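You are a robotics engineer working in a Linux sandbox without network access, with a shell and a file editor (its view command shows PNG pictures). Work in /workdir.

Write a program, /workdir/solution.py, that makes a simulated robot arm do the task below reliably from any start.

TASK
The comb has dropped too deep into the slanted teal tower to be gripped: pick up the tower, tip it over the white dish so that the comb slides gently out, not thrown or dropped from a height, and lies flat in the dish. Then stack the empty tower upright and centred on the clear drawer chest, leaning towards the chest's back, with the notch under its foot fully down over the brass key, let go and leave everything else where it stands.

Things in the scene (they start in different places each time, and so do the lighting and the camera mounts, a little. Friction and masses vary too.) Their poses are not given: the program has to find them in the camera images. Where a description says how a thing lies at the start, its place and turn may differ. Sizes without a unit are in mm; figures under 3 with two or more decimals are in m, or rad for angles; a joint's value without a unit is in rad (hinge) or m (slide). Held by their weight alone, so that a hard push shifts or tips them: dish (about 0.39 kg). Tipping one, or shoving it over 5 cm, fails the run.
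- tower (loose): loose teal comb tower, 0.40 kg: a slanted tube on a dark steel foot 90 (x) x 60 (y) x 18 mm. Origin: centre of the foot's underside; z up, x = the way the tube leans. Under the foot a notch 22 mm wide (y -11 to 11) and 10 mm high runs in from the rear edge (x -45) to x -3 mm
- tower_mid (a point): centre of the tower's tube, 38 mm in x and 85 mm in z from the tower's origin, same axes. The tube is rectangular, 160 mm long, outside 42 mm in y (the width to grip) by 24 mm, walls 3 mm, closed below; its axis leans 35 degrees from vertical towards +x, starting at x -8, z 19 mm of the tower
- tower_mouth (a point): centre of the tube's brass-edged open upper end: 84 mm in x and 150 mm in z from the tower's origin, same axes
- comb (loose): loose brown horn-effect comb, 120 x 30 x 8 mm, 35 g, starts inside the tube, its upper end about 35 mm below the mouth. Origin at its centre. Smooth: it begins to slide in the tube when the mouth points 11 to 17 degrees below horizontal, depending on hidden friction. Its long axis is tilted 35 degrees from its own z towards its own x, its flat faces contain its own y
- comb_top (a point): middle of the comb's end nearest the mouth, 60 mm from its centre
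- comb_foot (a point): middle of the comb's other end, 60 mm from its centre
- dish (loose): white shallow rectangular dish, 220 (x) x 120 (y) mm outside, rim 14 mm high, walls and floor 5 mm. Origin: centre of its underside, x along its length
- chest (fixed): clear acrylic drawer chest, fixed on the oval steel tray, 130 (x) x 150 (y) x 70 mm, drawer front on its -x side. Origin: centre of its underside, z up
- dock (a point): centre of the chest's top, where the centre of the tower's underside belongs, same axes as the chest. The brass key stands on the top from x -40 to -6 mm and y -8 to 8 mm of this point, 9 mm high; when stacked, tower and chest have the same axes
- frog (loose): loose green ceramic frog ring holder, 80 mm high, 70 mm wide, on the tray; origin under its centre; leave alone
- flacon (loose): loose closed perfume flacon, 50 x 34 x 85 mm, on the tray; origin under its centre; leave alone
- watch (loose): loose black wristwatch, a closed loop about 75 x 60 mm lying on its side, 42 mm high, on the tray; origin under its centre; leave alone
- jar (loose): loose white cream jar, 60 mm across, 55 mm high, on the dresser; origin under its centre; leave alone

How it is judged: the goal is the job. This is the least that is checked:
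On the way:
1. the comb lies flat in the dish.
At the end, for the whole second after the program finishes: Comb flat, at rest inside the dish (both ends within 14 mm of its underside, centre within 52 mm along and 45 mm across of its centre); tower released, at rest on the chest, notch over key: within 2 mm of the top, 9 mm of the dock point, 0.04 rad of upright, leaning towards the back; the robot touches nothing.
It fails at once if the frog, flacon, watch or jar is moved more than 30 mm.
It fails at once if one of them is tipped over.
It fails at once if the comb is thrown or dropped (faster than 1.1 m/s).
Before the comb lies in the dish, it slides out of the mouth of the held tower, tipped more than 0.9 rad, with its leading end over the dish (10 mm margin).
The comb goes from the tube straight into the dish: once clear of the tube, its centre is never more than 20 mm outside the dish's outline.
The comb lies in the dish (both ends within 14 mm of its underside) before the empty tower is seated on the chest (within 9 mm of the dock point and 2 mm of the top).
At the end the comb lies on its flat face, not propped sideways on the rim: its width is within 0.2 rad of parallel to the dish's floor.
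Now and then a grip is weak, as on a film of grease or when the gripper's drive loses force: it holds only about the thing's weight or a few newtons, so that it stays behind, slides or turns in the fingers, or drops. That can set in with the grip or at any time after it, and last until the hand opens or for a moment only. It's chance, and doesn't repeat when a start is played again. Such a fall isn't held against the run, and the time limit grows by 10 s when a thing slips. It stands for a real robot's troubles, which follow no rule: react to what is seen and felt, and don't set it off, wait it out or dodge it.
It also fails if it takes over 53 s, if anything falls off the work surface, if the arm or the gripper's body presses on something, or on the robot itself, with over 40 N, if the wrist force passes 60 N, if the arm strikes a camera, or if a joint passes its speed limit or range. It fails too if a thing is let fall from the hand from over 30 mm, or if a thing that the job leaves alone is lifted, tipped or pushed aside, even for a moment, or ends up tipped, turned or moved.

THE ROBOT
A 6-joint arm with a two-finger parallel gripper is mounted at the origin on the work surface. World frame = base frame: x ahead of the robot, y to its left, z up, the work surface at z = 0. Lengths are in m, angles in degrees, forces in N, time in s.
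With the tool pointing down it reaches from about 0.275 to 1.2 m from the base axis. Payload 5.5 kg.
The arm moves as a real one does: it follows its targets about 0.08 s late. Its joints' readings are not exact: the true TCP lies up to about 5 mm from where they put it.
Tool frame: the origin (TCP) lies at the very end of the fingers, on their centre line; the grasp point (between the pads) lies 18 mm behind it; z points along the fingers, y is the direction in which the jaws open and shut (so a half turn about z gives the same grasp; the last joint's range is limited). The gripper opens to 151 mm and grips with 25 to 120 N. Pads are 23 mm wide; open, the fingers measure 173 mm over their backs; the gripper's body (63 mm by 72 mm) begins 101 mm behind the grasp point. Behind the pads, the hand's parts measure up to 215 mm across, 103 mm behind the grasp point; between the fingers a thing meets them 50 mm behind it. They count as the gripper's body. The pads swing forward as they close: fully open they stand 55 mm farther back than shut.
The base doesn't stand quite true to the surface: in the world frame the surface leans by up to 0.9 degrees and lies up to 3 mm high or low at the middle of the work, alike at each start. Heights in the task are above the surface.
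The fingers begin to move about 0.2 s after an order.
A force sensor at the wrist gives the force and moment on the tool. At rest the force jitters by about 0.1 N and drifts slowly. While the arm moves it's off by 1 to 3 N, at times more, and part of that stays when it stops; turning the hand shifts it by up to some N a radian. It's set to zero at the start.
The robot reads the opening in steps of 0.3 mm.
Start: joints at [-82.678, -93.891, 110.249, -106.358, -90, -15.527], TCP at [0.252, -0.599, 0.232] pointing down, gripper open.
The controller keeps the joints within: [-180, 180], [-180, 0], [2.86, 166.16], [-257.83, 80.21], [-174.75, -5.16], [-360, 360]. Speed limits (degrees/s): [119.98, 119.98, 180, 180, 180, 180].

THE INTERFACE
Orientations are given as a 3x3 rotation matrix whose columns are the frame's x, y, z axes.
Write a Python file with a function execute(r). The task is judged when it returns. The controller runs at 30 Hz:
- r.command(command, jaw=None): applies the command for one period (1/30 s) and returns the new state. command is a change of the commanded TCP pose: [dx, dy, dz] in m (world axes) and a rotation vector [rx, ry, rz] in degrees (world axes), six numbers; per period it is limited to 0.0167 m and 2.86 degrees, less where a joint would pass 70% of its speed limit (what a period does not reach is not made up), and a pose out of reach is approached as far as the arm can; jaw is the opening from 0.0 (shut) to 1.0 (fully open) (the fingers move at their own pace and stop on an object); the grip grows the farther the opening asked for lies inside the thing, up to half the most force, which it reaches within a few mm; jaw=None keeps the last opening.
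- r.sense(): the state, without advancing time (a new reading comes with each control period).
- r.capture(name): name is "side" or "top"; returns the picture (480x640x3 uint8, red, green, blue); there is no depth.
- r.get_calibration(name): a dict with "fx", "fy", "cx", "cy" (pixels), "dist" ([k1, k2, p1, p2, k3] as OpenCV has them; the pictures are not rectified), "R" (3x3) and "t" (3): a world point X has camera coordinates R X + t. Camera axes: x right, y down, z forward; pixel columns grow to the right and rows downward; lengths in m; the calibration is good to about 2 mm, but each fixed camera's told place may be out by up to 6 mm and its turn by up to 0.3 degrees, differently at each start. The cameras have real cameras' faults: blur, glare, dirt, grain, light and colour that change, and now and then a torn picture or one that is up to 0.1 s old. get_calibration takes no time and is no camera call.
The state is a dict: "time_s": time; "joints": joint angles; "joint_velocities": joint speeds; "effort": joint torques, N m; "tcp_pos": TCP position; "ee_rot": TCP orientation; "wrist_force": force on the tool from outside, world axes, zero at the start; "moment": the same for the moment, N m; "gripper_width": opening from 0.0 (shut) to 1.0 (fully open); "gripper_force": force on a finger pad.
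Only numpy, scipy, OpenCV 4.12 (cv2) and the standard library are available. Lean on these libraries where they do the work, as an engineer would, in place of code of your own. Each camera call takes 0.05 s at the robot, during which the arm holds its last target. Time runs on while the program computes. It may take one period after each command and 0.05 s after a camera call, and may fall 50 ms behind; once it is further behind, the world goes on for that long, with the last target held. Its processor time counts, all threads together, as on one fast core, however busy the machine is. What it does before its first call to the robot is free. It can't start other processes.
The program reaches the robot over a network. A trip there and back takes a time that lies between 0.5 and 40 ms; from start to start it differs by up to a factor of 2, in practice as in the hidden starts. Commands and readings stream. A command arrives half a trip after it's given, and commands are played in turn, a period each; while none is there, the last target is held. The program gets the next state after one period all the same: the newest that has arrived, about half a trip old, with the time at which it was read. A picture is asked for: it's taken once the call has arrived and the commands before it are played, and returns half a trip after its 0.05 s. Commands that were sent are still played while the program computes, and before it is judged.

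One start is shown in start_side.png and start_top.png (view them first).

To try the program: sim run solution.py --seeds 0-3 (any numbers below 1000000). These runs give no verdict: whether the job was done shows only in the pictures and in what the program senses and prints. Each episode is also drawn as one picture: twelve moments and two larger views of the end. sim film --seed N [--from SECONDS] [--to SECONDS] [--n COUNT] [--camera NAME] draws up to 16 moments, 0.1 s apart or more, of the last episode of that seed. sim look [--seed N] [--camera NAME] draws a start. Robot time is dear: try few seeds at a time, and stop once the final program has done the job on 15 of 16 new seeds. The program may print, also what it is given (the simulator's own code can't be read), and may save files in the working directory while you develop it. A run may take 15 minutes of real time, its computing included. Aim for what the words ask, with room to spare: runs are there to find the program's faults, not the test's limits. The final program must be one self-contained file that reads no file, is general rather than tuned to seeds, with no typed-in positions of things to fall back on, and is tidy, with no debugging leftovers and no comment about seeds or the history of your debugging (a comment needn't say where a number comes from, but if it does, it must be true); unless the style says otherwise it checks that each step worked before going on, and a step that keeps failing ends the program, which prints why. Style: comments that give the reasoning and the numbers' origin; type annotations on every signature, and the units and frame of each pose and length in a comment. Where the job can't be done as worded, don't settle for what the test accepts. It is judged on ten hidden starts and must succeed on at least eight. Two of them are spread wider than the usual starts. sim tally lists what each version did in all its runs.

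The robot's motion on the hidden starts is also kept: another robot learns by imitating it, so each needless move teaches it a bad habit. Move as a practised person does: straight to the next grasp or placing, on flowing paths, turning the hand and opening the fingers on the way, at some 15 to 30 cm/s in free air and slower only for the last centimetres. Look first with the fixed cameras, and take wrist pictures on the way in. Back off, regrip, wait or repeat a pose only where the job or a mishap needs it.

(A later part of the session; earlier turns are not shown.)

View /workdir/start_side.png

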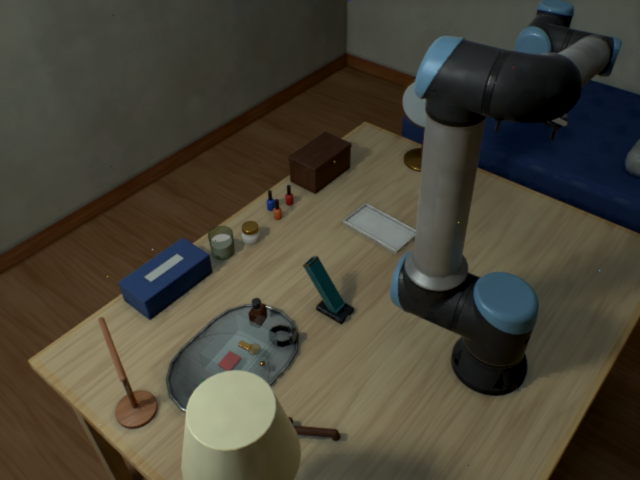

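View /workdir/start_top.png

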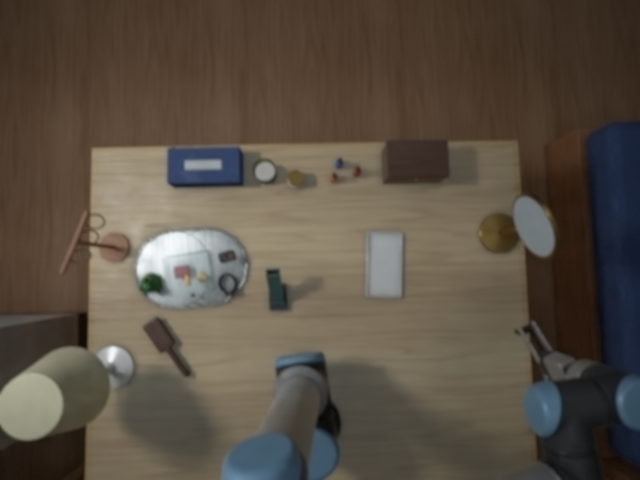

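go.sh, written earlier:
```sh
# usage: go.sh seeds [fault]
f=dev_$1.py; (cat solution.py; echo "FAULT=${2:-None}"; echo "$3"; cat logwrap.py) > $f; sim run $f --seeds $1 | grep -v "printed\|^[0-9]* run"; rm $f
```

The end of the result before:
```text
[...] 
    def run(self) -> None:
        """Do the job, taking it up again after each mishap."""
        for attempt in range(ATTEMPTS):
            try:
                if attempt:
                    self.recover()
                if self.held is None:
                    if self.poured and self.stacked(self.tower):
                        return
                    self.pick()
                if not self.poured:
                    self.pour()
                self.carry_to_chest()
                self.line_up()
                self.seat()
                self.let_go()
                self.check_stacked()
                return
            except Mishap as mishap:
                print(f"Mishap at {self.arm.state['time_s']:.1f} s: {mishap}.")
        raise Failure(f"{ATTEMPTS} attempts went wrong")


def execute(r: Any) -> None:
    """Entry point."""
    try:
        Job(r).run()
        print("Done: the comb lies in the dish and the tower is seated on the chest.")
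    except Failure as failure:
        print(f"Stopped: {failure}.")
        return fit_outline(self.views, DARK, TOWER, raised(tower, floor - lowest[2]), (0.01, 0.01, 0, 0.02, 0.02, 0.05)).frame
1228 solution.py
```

```bash
cd /workdir && cat -n solution.py | sed -n 1,480p
```

```bash
cd /workdir && cat -n solution.py | sed -n 481,860p
```

```bash
cd /workdir && cat -n solution.py | sed -n 861,1260p; cat go.sh; cat logwrap.py; cat ed.py
```

```text
     1	"""Tip the comb out of the teal tower into the dish, then stack the tower on the chest.
     2	
     3	The tower is gripped once, low on its tube, and that grip serves for pouring and stacking.
     4	The notch clears the key by only 3 mm a side, less than the error of the arm or of a camera.
     5	So the held tower is measured just above the chest with the cameras that found the key, which
     6	cancels both errors, and it is then lowered by feel.
     7	
     8	Lengths are in m, angles in rad, forces in N and times in s unless a comment says otherwise.
     9	A pose is a 4x4 matrix; it is in the world (robot base) frame unless a comment names another.
    10	"""
    11	from __future__ import annotations
    12	
    13	from dataclasses import dataclass, replace
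    14	from itertools import product
    15	from typing import Any, Callable, NamedTuple, Sequence
    16	
    17	import cv2
    18	import numpy as np
    19	from scipy import ndimage
    20	from scipy.optimize import least_squares
    21	from scipy.spatial import ConvexHull
    22	from scipy.spatial.transform import Rotation
    23	
    24	Array = np.ndarray
    25	cv2.setNumThreads(1)  # processor time counts over all threads, so more of them gain nothing
    26	
    27	
    28	class Failure(Exception):
    29	    """The job cannot go on; the text says why."""
    30	
    31	
    32	class Mishap(Exception):
    33	    """A step went wrong in a way that can be made good."""
    34	
    35	
    36	# ---------------------------------------------------------------------------- geometry
    37	
    38	def pose(xyz: Sequence[float] = (0, 0, 0), yaw: float = 0.0, pitch: float = 0.0) -> Array:
    39	    """Pose at xyz (m), turned by yaw about z and then by pitch about its own y (rad)."""
    40	    return nudge((*xyz, 0, 0, yaw)) @ nudge((0, 0, 0, 0, pitch, 0))
    41	
    42	
    43	def nudge(step: Sequence[float]) -> Array:
    44	    """Pose from six numbers: a position (m) and a rotation vector (rad)."""
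    45	    out = np.eye(4)
    46	    out[:3, :3] = cv2.Rodrigues(np.array(step[3:], float))[0]
    47	    out[:3, 3] = step[:3]
    48	    return out
    49	
    50	
    51	def between(a: Array, b: Array) -> Array:
    52	    """Pose b in the frame of pose a, as a position (m) and a rotation vector (rad)."""
    53	    local = np.linalg.inv(a) @ b
    54	    return np.r_[local[:3, 3], Rotation.from_matrix(local[:3, :3]).as_rotvec()]
    55	
    56	
    57	def apply(frame: Array, points: Array) -> Array:
    58	    """Points (m) given in `frame`, expressed in that frame's parent."""
    59	    return np.asarray(points) @ frame[:3, :3].T + frame[:3, 3]
    60	
    61	
    62	def raised(frame: Array, height: float) -> Array:
    63	    """A pose moved up by `height` (m) along world z."""
    64	    return pose((0, 0, height)) @ frame
    65	
    66	
    67	def heading(frame: Array) -> float:
    68	    """Yaw (rad) of a pose, read from its y axis so that its pitch does not matter."""
    69	    return float(np.arctan2(-frame[0, 1], frame[1, 1]))
    70	
    71	
    72	def tilt(frame: Array) -> float:
    73	    """Angle (rad) between a pose's z axis and the vertical."""
    74	    return float(np.arccos(np.clip(frame[2, 2], -1, 1)))
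    75	
    76	
    77	def box(centre: Sequence[float], size: Sequence[float], pitch: float = 0.0) -> Array:
    78	    """The eight corners (m) of a box."""
    79	    return apply(pose(centre, 0, pitch), np.array(list(product((-0.5, 0.5), repeat=3))) * size)
    80	
    81	
    82	def drum(centre: Sequence[float], radius: float, height: float, sides: int = 12) -> Array:
    83	    """Points (m) on the two rims of an upright cylinder."""
    84	    return np.array([(radius * np.cos(a), radius * np.sin(a), z) for z in (-height / 2, height / 2)
    85	                     for a in np.arange(sides) * 2 * np.pi / sides]) + centre
    86	
    87	
    88	def capsule(a: Array, b: Array, radius: float) -> Array:
    89	    """Points (m) whose convex hull is about a rod with round ends from a to b."""
    90	    spokes = np.array([s for s in product((-1, 0, 1), repeat=3) if any(s)], float)
    91	    ball = radius * spokes / np.linalg.norm(spokes, axis=1, keepdims=True)
    92	    return np.vstack([a + ball, b + ball])
    93	
    94	
    95	# ---------------------------------------------------------------------------- the things
    96	
    97	# Tower frame, m, from the task's description.
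    98	LEAN = np.radians(35)
    99	TUBE_MID = np.array([0.038, 0.0, 0.085])
   100	TUBE_FRAME = pose(TUBE_MID, 0, LEAN)  # z runs up the tube, x through its lower wall
   101	TOWER = (box(TUBE_MID, (0.024, 0.042, 0.160), LEAN), box((0, 0, 0.009), (0.090, 0.060, 0.018)))
   102	LIP = apply(TUBE_FRAME, np.array([0.012, 0, 0.080]))  # lower edge of the mouth
   103	BALANCE = np.array([0.006, 0, 0.025])  # centre of mass: x from the wrist moment, z an estimate
   104	
   105	# Dish frame, m, from the task's description.
   106	DISH = box((0, 0, 0.007), (0.220, 0.120, 0.014))
   107	DISH_FLOOR = 0.005
   108	
   109	# Dock frame, m. The acrylic hardly shows, so the chest is found by what is fixed in and on it.
   110	# The key is from the task's description; the other three were fitted to pictures of the chest.
   111	KEY = box((-0.023, 0, 0.0045), (0.034, 0.016, 0.009))
   112	RED_BOX = box((0.0098, 0.0306, -0.0489), (0.0353, 0.0469, 0.0088))
   113	GOLD_DISC = drum((-0.0203, -0.034, -0.0521), 0.0148, 0.0071)
   114	KNOB = drum((-0.0731, 0, -0.034), 0.0045, 0.006)
   115	MARKS = (RED_BOX, GOLD_DISC, KNOB, KEY)  # in the order in which they hide one another
   116	KEY_HEIGHT = 0.009
   117	DOCK_HEIGHT = 0.074  # m above the surface: the 70 mm chest and the tray's floor, found by touch
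   118	
   119	# World frame, m: the robot's 190 mm base flange, and the column above it that hides its far side.
   120	FLANGE = drum((0, 0, 0.007), 0.095, 0.014, 32)
   121	COLUMN = drum((0, 0, 0.17), 0.09, 0.2)
   122	
   123	
   124	def surface(y: float) -> float:
   125	    """World z (m) of the work surface at world y (m), from touching it with the fingers.
   126	
   127	    The task says that the base stands alike at each start.
   128	    """
   129	    return -0.004 + 0.003 * y
   130	
   131	
   132	def resting_poses() -> list[Array]:
   133	    """Poses in which the tower can lie on the plane z = 0, the tube's middle over the origin."""
   134	    corners = np.vstack(TOWER)
   135	    hull = ConvexHull(corners)
   136	    found = []
   137	    for facet, plane in zip(hull.simplices, hull.equations):
   138	        below = BALANCE - plane[:3] * (plane[:3] @ BALANCE + plane[3])
   139	        shares = np.linalg.lstsq(np.vstack([corners[facet].T, np.ones(3)]), np.r_[below, 1], rcond=None)[0]
   140	        if shares.min() >= 0:  # stable: the centre of mass is over this facet
   141	            rest = nudge((0, 0, 0, *Rotation.align_vectors([0, 0, -1], plane[:3])[0].as_rotvec()))
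   142	            mid = apply(rest, TUBE_MID)
   143	            found.append(pose((-mid[0], -mid[1], -plane[3])) @ rest)
   144	    return found
   145	
   146	
   147	UPRIGHT = pose((-TUBE_MID[0], 0, 0))
   148	RESTS = resting_poses()
   149	
   150	
   151	# ---------------------------------------------------------------------------- cameras
   152	
   153	# The part of the surface that is searched (world x and y, m) and the cell size of its maps (m).
   154	AREA_X, AREA_Y, CELL = (0.22, 0.86), (-0.62, 0.62), 0.004
   155	WOOD = np.float32([170, 140, 100])  # pictures are scaled to give the surface this colour (RGB)
   156	DARK = np.float32([0.8, 0.2, 0.0])  # colour mix in which the tower is darker than all around it
   157	PALE = np.float32([1.0, 0.0, -2.0])  # colour mix in which the white dish is below the yellow wood
   158	
   159	
   160	@dataclass(frozen=True)
   161	class View:
   162	    """A fixed camera and one picture from it."""
   163	
   164	    matrix: Array  # pinhole matrix, px
   165	    dist: Array  # distortion, as OpenCV has it
   166	    from_world: Array  # pose of the world in the camera's frame, m
   167	    slack: float  # px by which the whole picture may still be out of place
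   168	    image: Array | None = None  # float RGB
   169	    covers: tuple[Array, ...] = ()  # convex shapes (px) in which the robot hides the scene
   170	
   171	    def showing(self, pictures: Sequence[Array], robot: Sequence[Array]) -> View:
   172	        """This camera with new pictures, and the robot's convex parts (world, m) at the time."""
   173	        image = np.mean(pictures, axis=0, dtype=np.float32)
   174	        wood = np.median(self.plan(image, 0.0)[::4, ::4].reshape(-1, 3), axis=0)
   175	        return replace(self, image=image * (WOOD / np.maximum(wood, 1)),
   176	                       covers=tuple(self.project(part) for part in robot))
   177	
   178	    def anchored(self, seen: Array, true: Array) -> View:
   179	        """This camera moved so that what it saw at one world point (m) lies at another."""
   180	        return replace(self, from_world=self.from_world @ pose(seen - true))
   181	
   182	    def project(self, points: Array) -> Array:
   183	        """Pixels of world points (m)."""
   184	        local = apply(self.from_world, np.reshape(points, (-1, 3)))
   185	        pixels = cv2.projectPoints(local, np.zeros(3), np.zeros(3), self.matrix, self.dist)[0]
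   186	        return pixels.reshape(np.shape(points)[:-1] + (2,))
   187	
   188	    def at_height(self, pixel: Sequence[float], z: float) -> Array:
   189	        """The world point (m) at height z (m) that shows at a pixel."""
   190	        flat = cv2.undistortPoints(np.array([[pixel]], float), self.matrix, self.dist)[0, 0]
   191	        to_world = np.linalg.inv(self.from_world)
   192	        ray, eye = to_world[:3, :3] @ np.r_[flat, 1], to_world[:3, 3]
   193	        return eye + ray * (z - eye[2]) / ray[2]
   194	
   195	    def plan(self, picture: Array, z: float) -> Array:
   196	        """A picture redrawn as a map of the plane at height z (m): rows by world x, columns by y."""
   197	        cell_to_world = np.array([[0, CELL, AREA_X[0]], [CELL, 0, AREA_Y[0]], [0, 0, z], [0, 0, 1]])
   198	        camera_to_cell = np.linalg.inv(self.from_world[:3] @ cell_to_world)
   199	        size = (round(np.ptp(AREA_Y) / CELL), round(np.ptp(AREA_X) / CELL))
   200	        maps = cv2.initUndistortRectifyMap(self.matrix, self.dist, None, camera_to_cell, size, cv2.CV_32FC1)
   201	        return cv2.remap(picture, *maps, cv2.INTER_LINEAR)
   202	
   203	    def in_sight(self, pixels: Array) -> Array:
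   204	        """Which of some pixels the robot does not hide."""
   205	        return np.all([hull_distance(cover, pixels) > 1.5 for cover in self.covers], axis=0)
   206	
   207	
   208	def camera(calibration: dict[str, Any], slack: float) -> View:
   209	    """A view without a picture yet, from the robot's calibration."""
   210	    c = calibration
   211	    from_world = np.eye(4)
   212	    from_world[:3, :3], from_world[:3, 3] = c["R"], c["t"]
   213	    matrix = np.array([[c["fx"], 0, c["cx"]], [0, c["fy"], c["cy"]], [0, 0, 1.0]])
   214	    return View(matrix, np.array(c["dist"], float), from_world, slack)
   215	
   216	
   217	def cell_point(cell: Sequence[int], height: float) -> Array:
   218	    """World point (m) of a map's (row, column), `height` (m) above the surface."""
   219	    y = AREA_Y[0] + cell[1] * CELL
   220	    return np.array([AREA_X[0] + cell[0] * CELL, y, surface(y) + height])
   221	
   222	
   223	def peak_cells(plan: Array, count: int) -> Array:
   224	    """The highest peaks of a map as (row, column), best first."""
   225	    peaks = np.argwhere(plan == ndimage.maximum_filter(plan, 15))
   226	    return peaks[np.argsort(-plan[tuple(peaks.T)])[:count]]
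   227	
   228	
   229	def sample(picture: Array, pixels: Array) -> Array:
   230	    """A picture's interpolated values at a table of pixels."""
   231	    return cv2.remap(picture, pixels.astype(np.float32), None, cv2.INTER_LINEAR, borderMode=cv2.BORDER_REPLICATE)
   232	
   233	
   234	def hull_sides(corners: Array) -> tuple[Array, Array]:
   235	    """Indices of the convex outline of some pixels, and the outward normals of its sides."""
   236	    order = cv2.convexHull(corners.astype(np.float32), returnPoints=False).ravel()
   237	    sides = corners[np.roll(order, -1)] - corners[order]
   238	    return order, sides[:, ::-1] * (1, -1) / (np.linalg.norm(sides, axis=1, keepdims=True) + 1e-9)
   239	
   240	
   241	def hull_distance(corners: Array, pixels: Array) -> Array:
   242	    """How far (px) pixels lie outside the convex outline of `corners`; negative inside."""
   243	    order, normals = hull_sides(corners)
   244	    return (normals @ pixels.T - np.sum(normals * corners[order], axis=1)[:, None]).max(axis=0)
   245	
   246	
   247	# ---------------------------------------------------------------------------- finding things
   248	
   249	class Fit(NamedTuple):
   250	    """Where a thing was found."""
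   251	
   252	    frame: Array  # world pose, m
   253	    support: float  # 0 to 1: how much of the model the pictures bear out
   254	
   255	
   256	# Spreads: how far a guess may be out along world axes turned to its heading (3 x m, 3 x rad).
   257	LEVEL = (0.02, 0.02, 0, 0, 0, 0.2)  # standing on a known plane
   258	LOOSE = (0.02, 0.02, 0.005, 0.1, 0.1, 0.2)  # fallen, perhaps propped on something
   259	HELD = (0.005, 0.004, 0.0007, 0.005, 0.02, 0.01)  # in the fingers; the joints give the height
   260	SLIPPED = (0.01, 0.0015, 0.01, 0.005, 0.1, 0.01)  # free to slide and pivot, but only in the pads' plane
   261	REACHES = (6, 3, 2, 2)  # px searched for an edge in each round of a fit
   262	FOUND = 0.5  # least support for a find; true outlines score 0.6 to 1
   263	
   264	
   265	def outline(view: View, parts: Sequence[Array], frame: Array) -> tuple[Array, Array, Array]:
   266	    """The visible silhouette of convex parts at a pose: model points (m), pixels, outward normals."""
   267	    shapes = [view.project(apply(frame, part)) for part in parts]
   268	    found = []
   269	    for part, shape in zip(parts, shapes):
   270	        order, normals = hull_sides(shape)
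   271	        ends = np.roll(order, -1)
   272	        counts = (np.linalg.norm(shape[ends] - shape[order], axis=1) / 1.5).astype(int)  # one per 1.5 px
   273	        side = np.repeat(np.arange(len(order)), counts)
   274	        share = np.concatenate([(np.arange(n) + 1) / (n + 1) for n in counts])[:, None]
   275	        points = part[order[side]] * (1 - share) + part[ends[side]] * share
   276	        pixels = view.project(apply(frame, points))
   277	        free = view.in_sight(pixels)
   278	        for other in shapes:
   279	            if other is not shape:
   280	                free &= hull_distance(other, pixels) > 1.5
   281	        found.append((points[free], pixels[free], normals[side][free]))
   282	    return tuple(np.concatenate(column) for column in zip(*found))
   283	
   284	
   285	def nearest_edges(picture: Array, pixels: Array, normals: Array, reach: float) -> tuple[Array, Array]:
   286	    """Along each normal, the offset (px) of the best dark-to-light edge and its strength (0 to 1)."""
   287	    offsets = np.arange(-reach - 1, reach + 1.1, 0.5)
   288	    profiles = sample(picture, pixels[:, None] + normals[:, None] * offsets[:, None])
   289	    slopes = 2 * ndimage.gaussian_filter1d(profiles, 1.2, axis=1, order=1, mode="nearest")  # levels per px
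   290	    best = 2 + np.argmax((slopes * np.exp(-0.5 * (offsets / reach) ** 2))[:, 2:-2], axis=1)
   291	    left, peak, right = (slopes[np.arange(len(best)), best + k] for k in (-1, 0, 1))
   292	    vertex = np.clip(0.5 * (right - left) / np.maximum(2 * peak - left - right, 1e-3), -2, 2)
   293	    return offsets[best] + 0.5 * vertex, np.clip(peak / 10, 0, 1)  # 10 levels per px is well above grain
   294	
   295	
   296	def best_slide(outlines: Sequence[tuple[Array, Array, Array, Array]], spread: Sequence[float]) -> Array:
   297	    """The shift (in spreads) along the two loosest axes that puts outlines on the most edge.
   298	
   299	    The tube's long sides match all along it, so a fit alone can stall with the ends wrong.
   300	    Each outline is (picture, pixels, normals, px moved along the normals per spread).
   301	    """
   302	    steps = np.zeros((21 ** 2, 3))
   303	    for axis, column in zip(np.argsort(spread[:3])[1:], np.mgrid[-1:1:21j, -1:1:21j].reshape(2, -1)):
   304	        steps[:, axis] = column * min(2, 0.02 / spread[axis])  # two spreads, 20 mm at most
   305	    score = 0
   306	    for picture, pixels, normals, rates in outlines:
   307	        moved = pixels + normals * (steps @ rates.T)[..., None]
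   308	        score += (sample(picture, moved + normals) - sample(picture, moved - normals)).clip(0, 50).sum(axis=1)
   309	    return steps[np.argmax(score)]
   310	
   311	
   312	def fit_outline(views: Sequence[View], shade: Array, parts: Sequence[Array], guess: Array,
   313	                spread: Sequence[float]) -> Fit:
   314	    """Slide a model's silhouette onto the edges in the pictures, by reweighted least squares.
   315	
   316	    The unknowns are scaled to a prior of one: six for the pose, and for each view its shift
   317	    and the amount by which blur has fattened the silhouette.
   318	    """
   319	    pictures = [view.image @ shade for view in views]
   320	    basis = np.kron(np.eye(2), pose(yaw=heading(guess))[:3, :3]) * spread
   321	
   322	    def placed(unknowns: Array) -> Array:
   323	        out = nudge(basis @ unknowns)
   324	        out[:3, :3] = out[:3, :3] @ guess[:3, :3]
   325	        out[:3, 3] += guess[:3, 3]
   326	        return out
   327	
   328	    def linearised(unknowns: Array) -> list[tuple[Array, Array, Array, Array]]:
   329	        """Per view: picture, outline pixels, normals, and px moved along them per unknown."""
   330	        frame = placed(unknowns[:6])
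   331	        trials = [placed(unknowns[:6] + 0.01 * unit) for unit in np.eye(6)]
   332	        outlines = []
   333	        for index, (view, picture) in enumerate(zip(views, pictures)):
   334	            points, pixels, normals = outline(view, parts, frame)
   335	            if len(points) >= 10:
   336	                own = slice(6 + 3 * index, 9 + 3 * index)
   337	                rates = np.zeros((len(points), len(unknowns)))
   338	                moved = view.project(np.array([apply(trial, points) for trial in trials]))
   339	                rates[:, :6] = np.sum((moved - pixels) * normals, axis=2).T / 0.01
   340	                rates[:, own] = np.c_[view.slack * normals, np.full(len(points), 0.5)]
   341	                outlines.append((picture, pixels + normals * (rates[:, own] @ unknowns[own])[:, None], normals, rates))
   342	        return outlines
   343	
   344	    state, support = np.zeros(6 + 3 * len(views)), 0.0
   345	    for number, reach in enumerate(REACHES):
   346	        outlines = linearised(state)
   347	        if outlines and number == 2:  # by now the turn is about right
   348	            state[:3] += best_slide([(*o[:3], o[3][:, :3]) for o in outlines], spread)
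   349	            outlines = linearised(state)
   350	        if not outlines:
   351	            return Fit(guess, 0.0)
   352	        rates = np.vstack([o[3] for o in outlines])
   353	        offsets, strengths = np.hstack([nearest_edges(*o[:3], reach) for o in outlines])
   354	        gaps = offsets + rates @ state
   355	        for _ in range(8):
   356	            weights = strengths / (1 + ((gaps - rates @ state) / (0.25 * reach)) ** 2)  # Cauchy: clutter drops out
   357	            state = np.linalg.solve(rates.T * weights @ rates + np.eye(len(state)), rates.T @ (weights * gaps))
   358	        # A few points can fit anywhere, so fewer than 60 cannot give full support.
   359	        support = float(np.sum(strengths * (np.abs(gaps - rates @ state) < 0.8)) / max(len(gaps), 60))
   360	    return Fit(placed(state[:6]), support)
   361	
   362	
   363	def teal(view: View) -> Array:
   364	    """How teal each pixel is, 0.2 or more on the tube: the frog lacks its blue, the blue things its green."""
   365	    red, green, blue = cv2.split(cv2.GaussianBlur(view.image, (0, 0), 1))
   366	    return (np.minimum(green, 1.25 * blue) - red - 2 * np.maximum(0, blue - 1.05 * green)) / (green + red + 30)
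   367	
   368	
   369	def best_tower(views: Sequence[View], guesses: Sequence[Array], spread: Sequence[float], tries: int) -> Fit:
   370	    """Rank guesses at the tower's pose by the colours under them, and fit the best few."""
   371	    # Tower frame, m: points in the tube, from bottom to mouth, and in the foot.
   372	    tube = apply(TUBE_FRAME, np.array([(0, y, z) for z in np.linspace(-0.065, 0.07, 6) for y in (-0.013, 0.013)]))
   373	    foot = np.array(list(product((-0.035, 0.035), (-0.022, 0.022), (0.009,))))
   374	    maps = []
   375	    for view in views:
   376	        evidence = np.dstack([teal(view) / 0.2, (140 - view.image[..., 0]) / 80]).clip(0, 1)  # teal, dark
   377	        for cover in view.covers:
   378	            cv2.fillConvexPoly(evidence, cv2.convexHull(cover.astype(np.int32)), (0.4, 0.4))  # no telling
   379	        maps.append(evidence - 0.4)
   380	
   381	    def likeness(frames: Sequence[Array]) -> Array:
   382	        points = np.array([apply(frame, np.vstack([tube, foot])) for frame in frames])
   383	        total = 0
   384	        for evidence, view in zip(maps, views):
   385	            pixels = view.project(points)
   386	            seen = sample(evidence, pixels)
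   387	            # A tube seen end on fits inside any patch, so its length counts; 45 px is about full.
   388	            length = np.linalg.norm(pixels[:, len(tube) - 1] - pixels[:, 1], axis=1) / 45
   389	            total += length * seen[:, :len(tube)].mean(axis=(1, 2)) + 0.5 * seen[:, len(tube):, 1].mean(axis=1)
   390	        return total / len(views)
   391	
   392	    chosen: list[Array] = []
   393	    for index in np.argsort(-likeness(guesses)):
   394	        guess = guesses[index]
   395	        # Guesses whose corners lie within 30 mm of each other would end in the same fit.
   396	        if all(np.abs(apply(guess, TOWER[0]) - apply(other, TOWER[0])).max() > 0.03 for other in chosen):
   397	            chosen.append(guess)
   398	        if len(chosen) == tries:
   399	            break
   400	    fits = [fit_outline(views, DARK, TOWER, guess, spread) for guess in chosen]
   401	    return fits[np.argmax(likeness([fit.frame for fit in fits]) + [fit.support for fit in fits])]
   402	
   403	
   404	def teal_blobs(view: View, count: int) -> list[Array]:
   405	    """Centres (px) of the most teal patches over the searched area."""
   406	    tealness = cv2.GaussianBlur(teal(view), (0, 0), 1.5)
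   407	    for cover in view.covers:
   408	        cv2.fillConvexPoly(tealness, cv2.convexHull(cover.astype(np.int32)), 0)
   409	    centres = []
   410	    for cell in peak_cells(cv2.GaussianBlur(view.plan(tealness, TUBE_MID[2]), (0, 0), 2), count):
   411	        u, v = np.clip(view.project(cell_point(cell, TUBE_MID[2])).round().astype(int), 0, (639, 479))
   412	        patches = ndimage.label(tealness > 0.6 * tealness[v, u])[0]
   413	        centres.append(np.array(ndimage.center_of_mass(patches == patches[v, u])[::-1]))
   414	    return centres
   415	
   416	
   417	def lying_guesses(view: View, pixel: Array, rests: Sequence[Array], height: float) -> list[Array]:
   418	    """Tower poses on a plane `height` (m) above the surface that put the tube's middle at a pixel."""
   419	    floor = surface(view.at_height(pixel, height)[1]) + height
   420	    guesses = []
   421	    for rest in rests:
   422	        x, y, _ = view.at_height(pixel, floor + apply(rest, TUBE_MID)[2])
   423	        guesses += [pose((x, y, floor), yaw) @ rest for yaw in np.radians(np.arange(0, 360, 12))]
   424	    return guesses
   425	
   426	
   427	def find_standing_tower(side: View, top: View) -> Fit:
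   428	    """The tower upright on the surface, where the side camera sees it."""
   429	
   430	    def search(view: View, blobs: int) -> Fit:
   431	        guesses = [guess for pixel in teal_blobs(view, blobs) for guess in lying_guesses(view, pixel, [UPRIGHT], 0)]
   432	        return best_tower([view], guesses, LEVEL, blobs + 1)
   433	
   434	    fit = search(side, 2)
   435	    if fit.support > 0.75:
   436	        return fit
   437	    # Glare takes the colour sooner than the edges, so the other camera can say where to look.
   438	    hinted = fit_outline([side], DARK, TOWER, search(top, 5).frame, LEVEL)
   439	    return hinted if hinted.support > fit.support else fit
   440	
   441	
   442	def find_loose_tower(views: Sequence[View]) -> Fit:
   443	    """The tower lying any way up, on the surface or on the chest."""
   444	    guesses = [guess for view in views for pixel in teal_blobs(view, 2) for height in (0, DOCK_HEIGHT)
   445	               for guess in lying_guesses(view, pixel, RESTS, height)]
   446	    resting = best_tower(views, guesses, LEVEL, 8)
   447	    # It may be propped on the key or a rim, but one camera alone cannot tell a tilt from a shift.
   448	    if any(len(outline(view, TOWER, resting.frame)[0]) < 20 for view in views):
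   449	        return resting
   450	    propped = fit_outline(views, DARK, TOWER, resting.frame, LOOSE)
   451	    return propped if propped.support > resting.support + 0.08 else resting
   452	
   453	
   454	def find_held_tower(views: Sequence[View], expected: Array, hand: Array) -> Fit:
   455	    """The tower after a slip: flat pads let it slide and pivot only in their own plane."""
   456	    pads = hand @ pose((0, 0, -PAD_DEPTH))
   457	    slides = (-0.04, -0.02, 0, 0.02)  # m along the tool's x and z
   458	    guesses = [pads @ pose((x, 0, -z), 0, pivot) @ np.linalg.inv(pads) @ expected
   459	               for x in slides for z in slides for pivot in np.radians(np.arange(-50, 51, 10))]
   460	    return best_tower(views, guesses, SLIPPED, 3)
   461	
   462	
   463	def find_dish(views: Sequence[View]) -> Fit:
   464	    """The dish: a 220 x 120 mm rectangle that is whiter inside than outside on all four sides."""
   465	    plans = [cv2.GaussianBlur(view.plan(view.image @ -PALE, 0.008), (0, 0), 1) for view in views]
   466	
   467	    def moved(plan: Array, by: Array) -> Array:
   468	        """The map's values at an offset (world x and y, m) from each cell."""
   469	        matrix = np.array([[1, 0, by[1] / CELL], [0, 1, by[0] / CELL]])
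   470	        return cv2.warpAffine(plan, matrix, plan.shape[::-1], flags=cv2.INTER_NEAREST | cv2.WARP_INVERSE_MAP,
   471	                              borderMode=cv2.BORDER_REPLICATE)
   472	
   473	    yaws, scores = np.radians(np.arange(-90, 90, 6)), []  # of its two alike ends, x is the one away from the robot
   474	    for yaw in yaws:
   475	        along, across = pose(yaw=yaw)[:2, :2].T
   476	        score = 0
   477	        for normal, side, half, spots in ((along, across, 0.11, (-0.04, 0, 0.04)),
   478	                                          (across, along, 0.06, (-0.09, -0.03, 0.03, 0.09))):
   479	            # Steps are capped so that one strong edge of something else cannot outvote the rest.
   480	            step = sum((moved(p, -0.012 * normal) - moved(p, 0.012 * normal)).clip(-40, 40) for p in plans)
```

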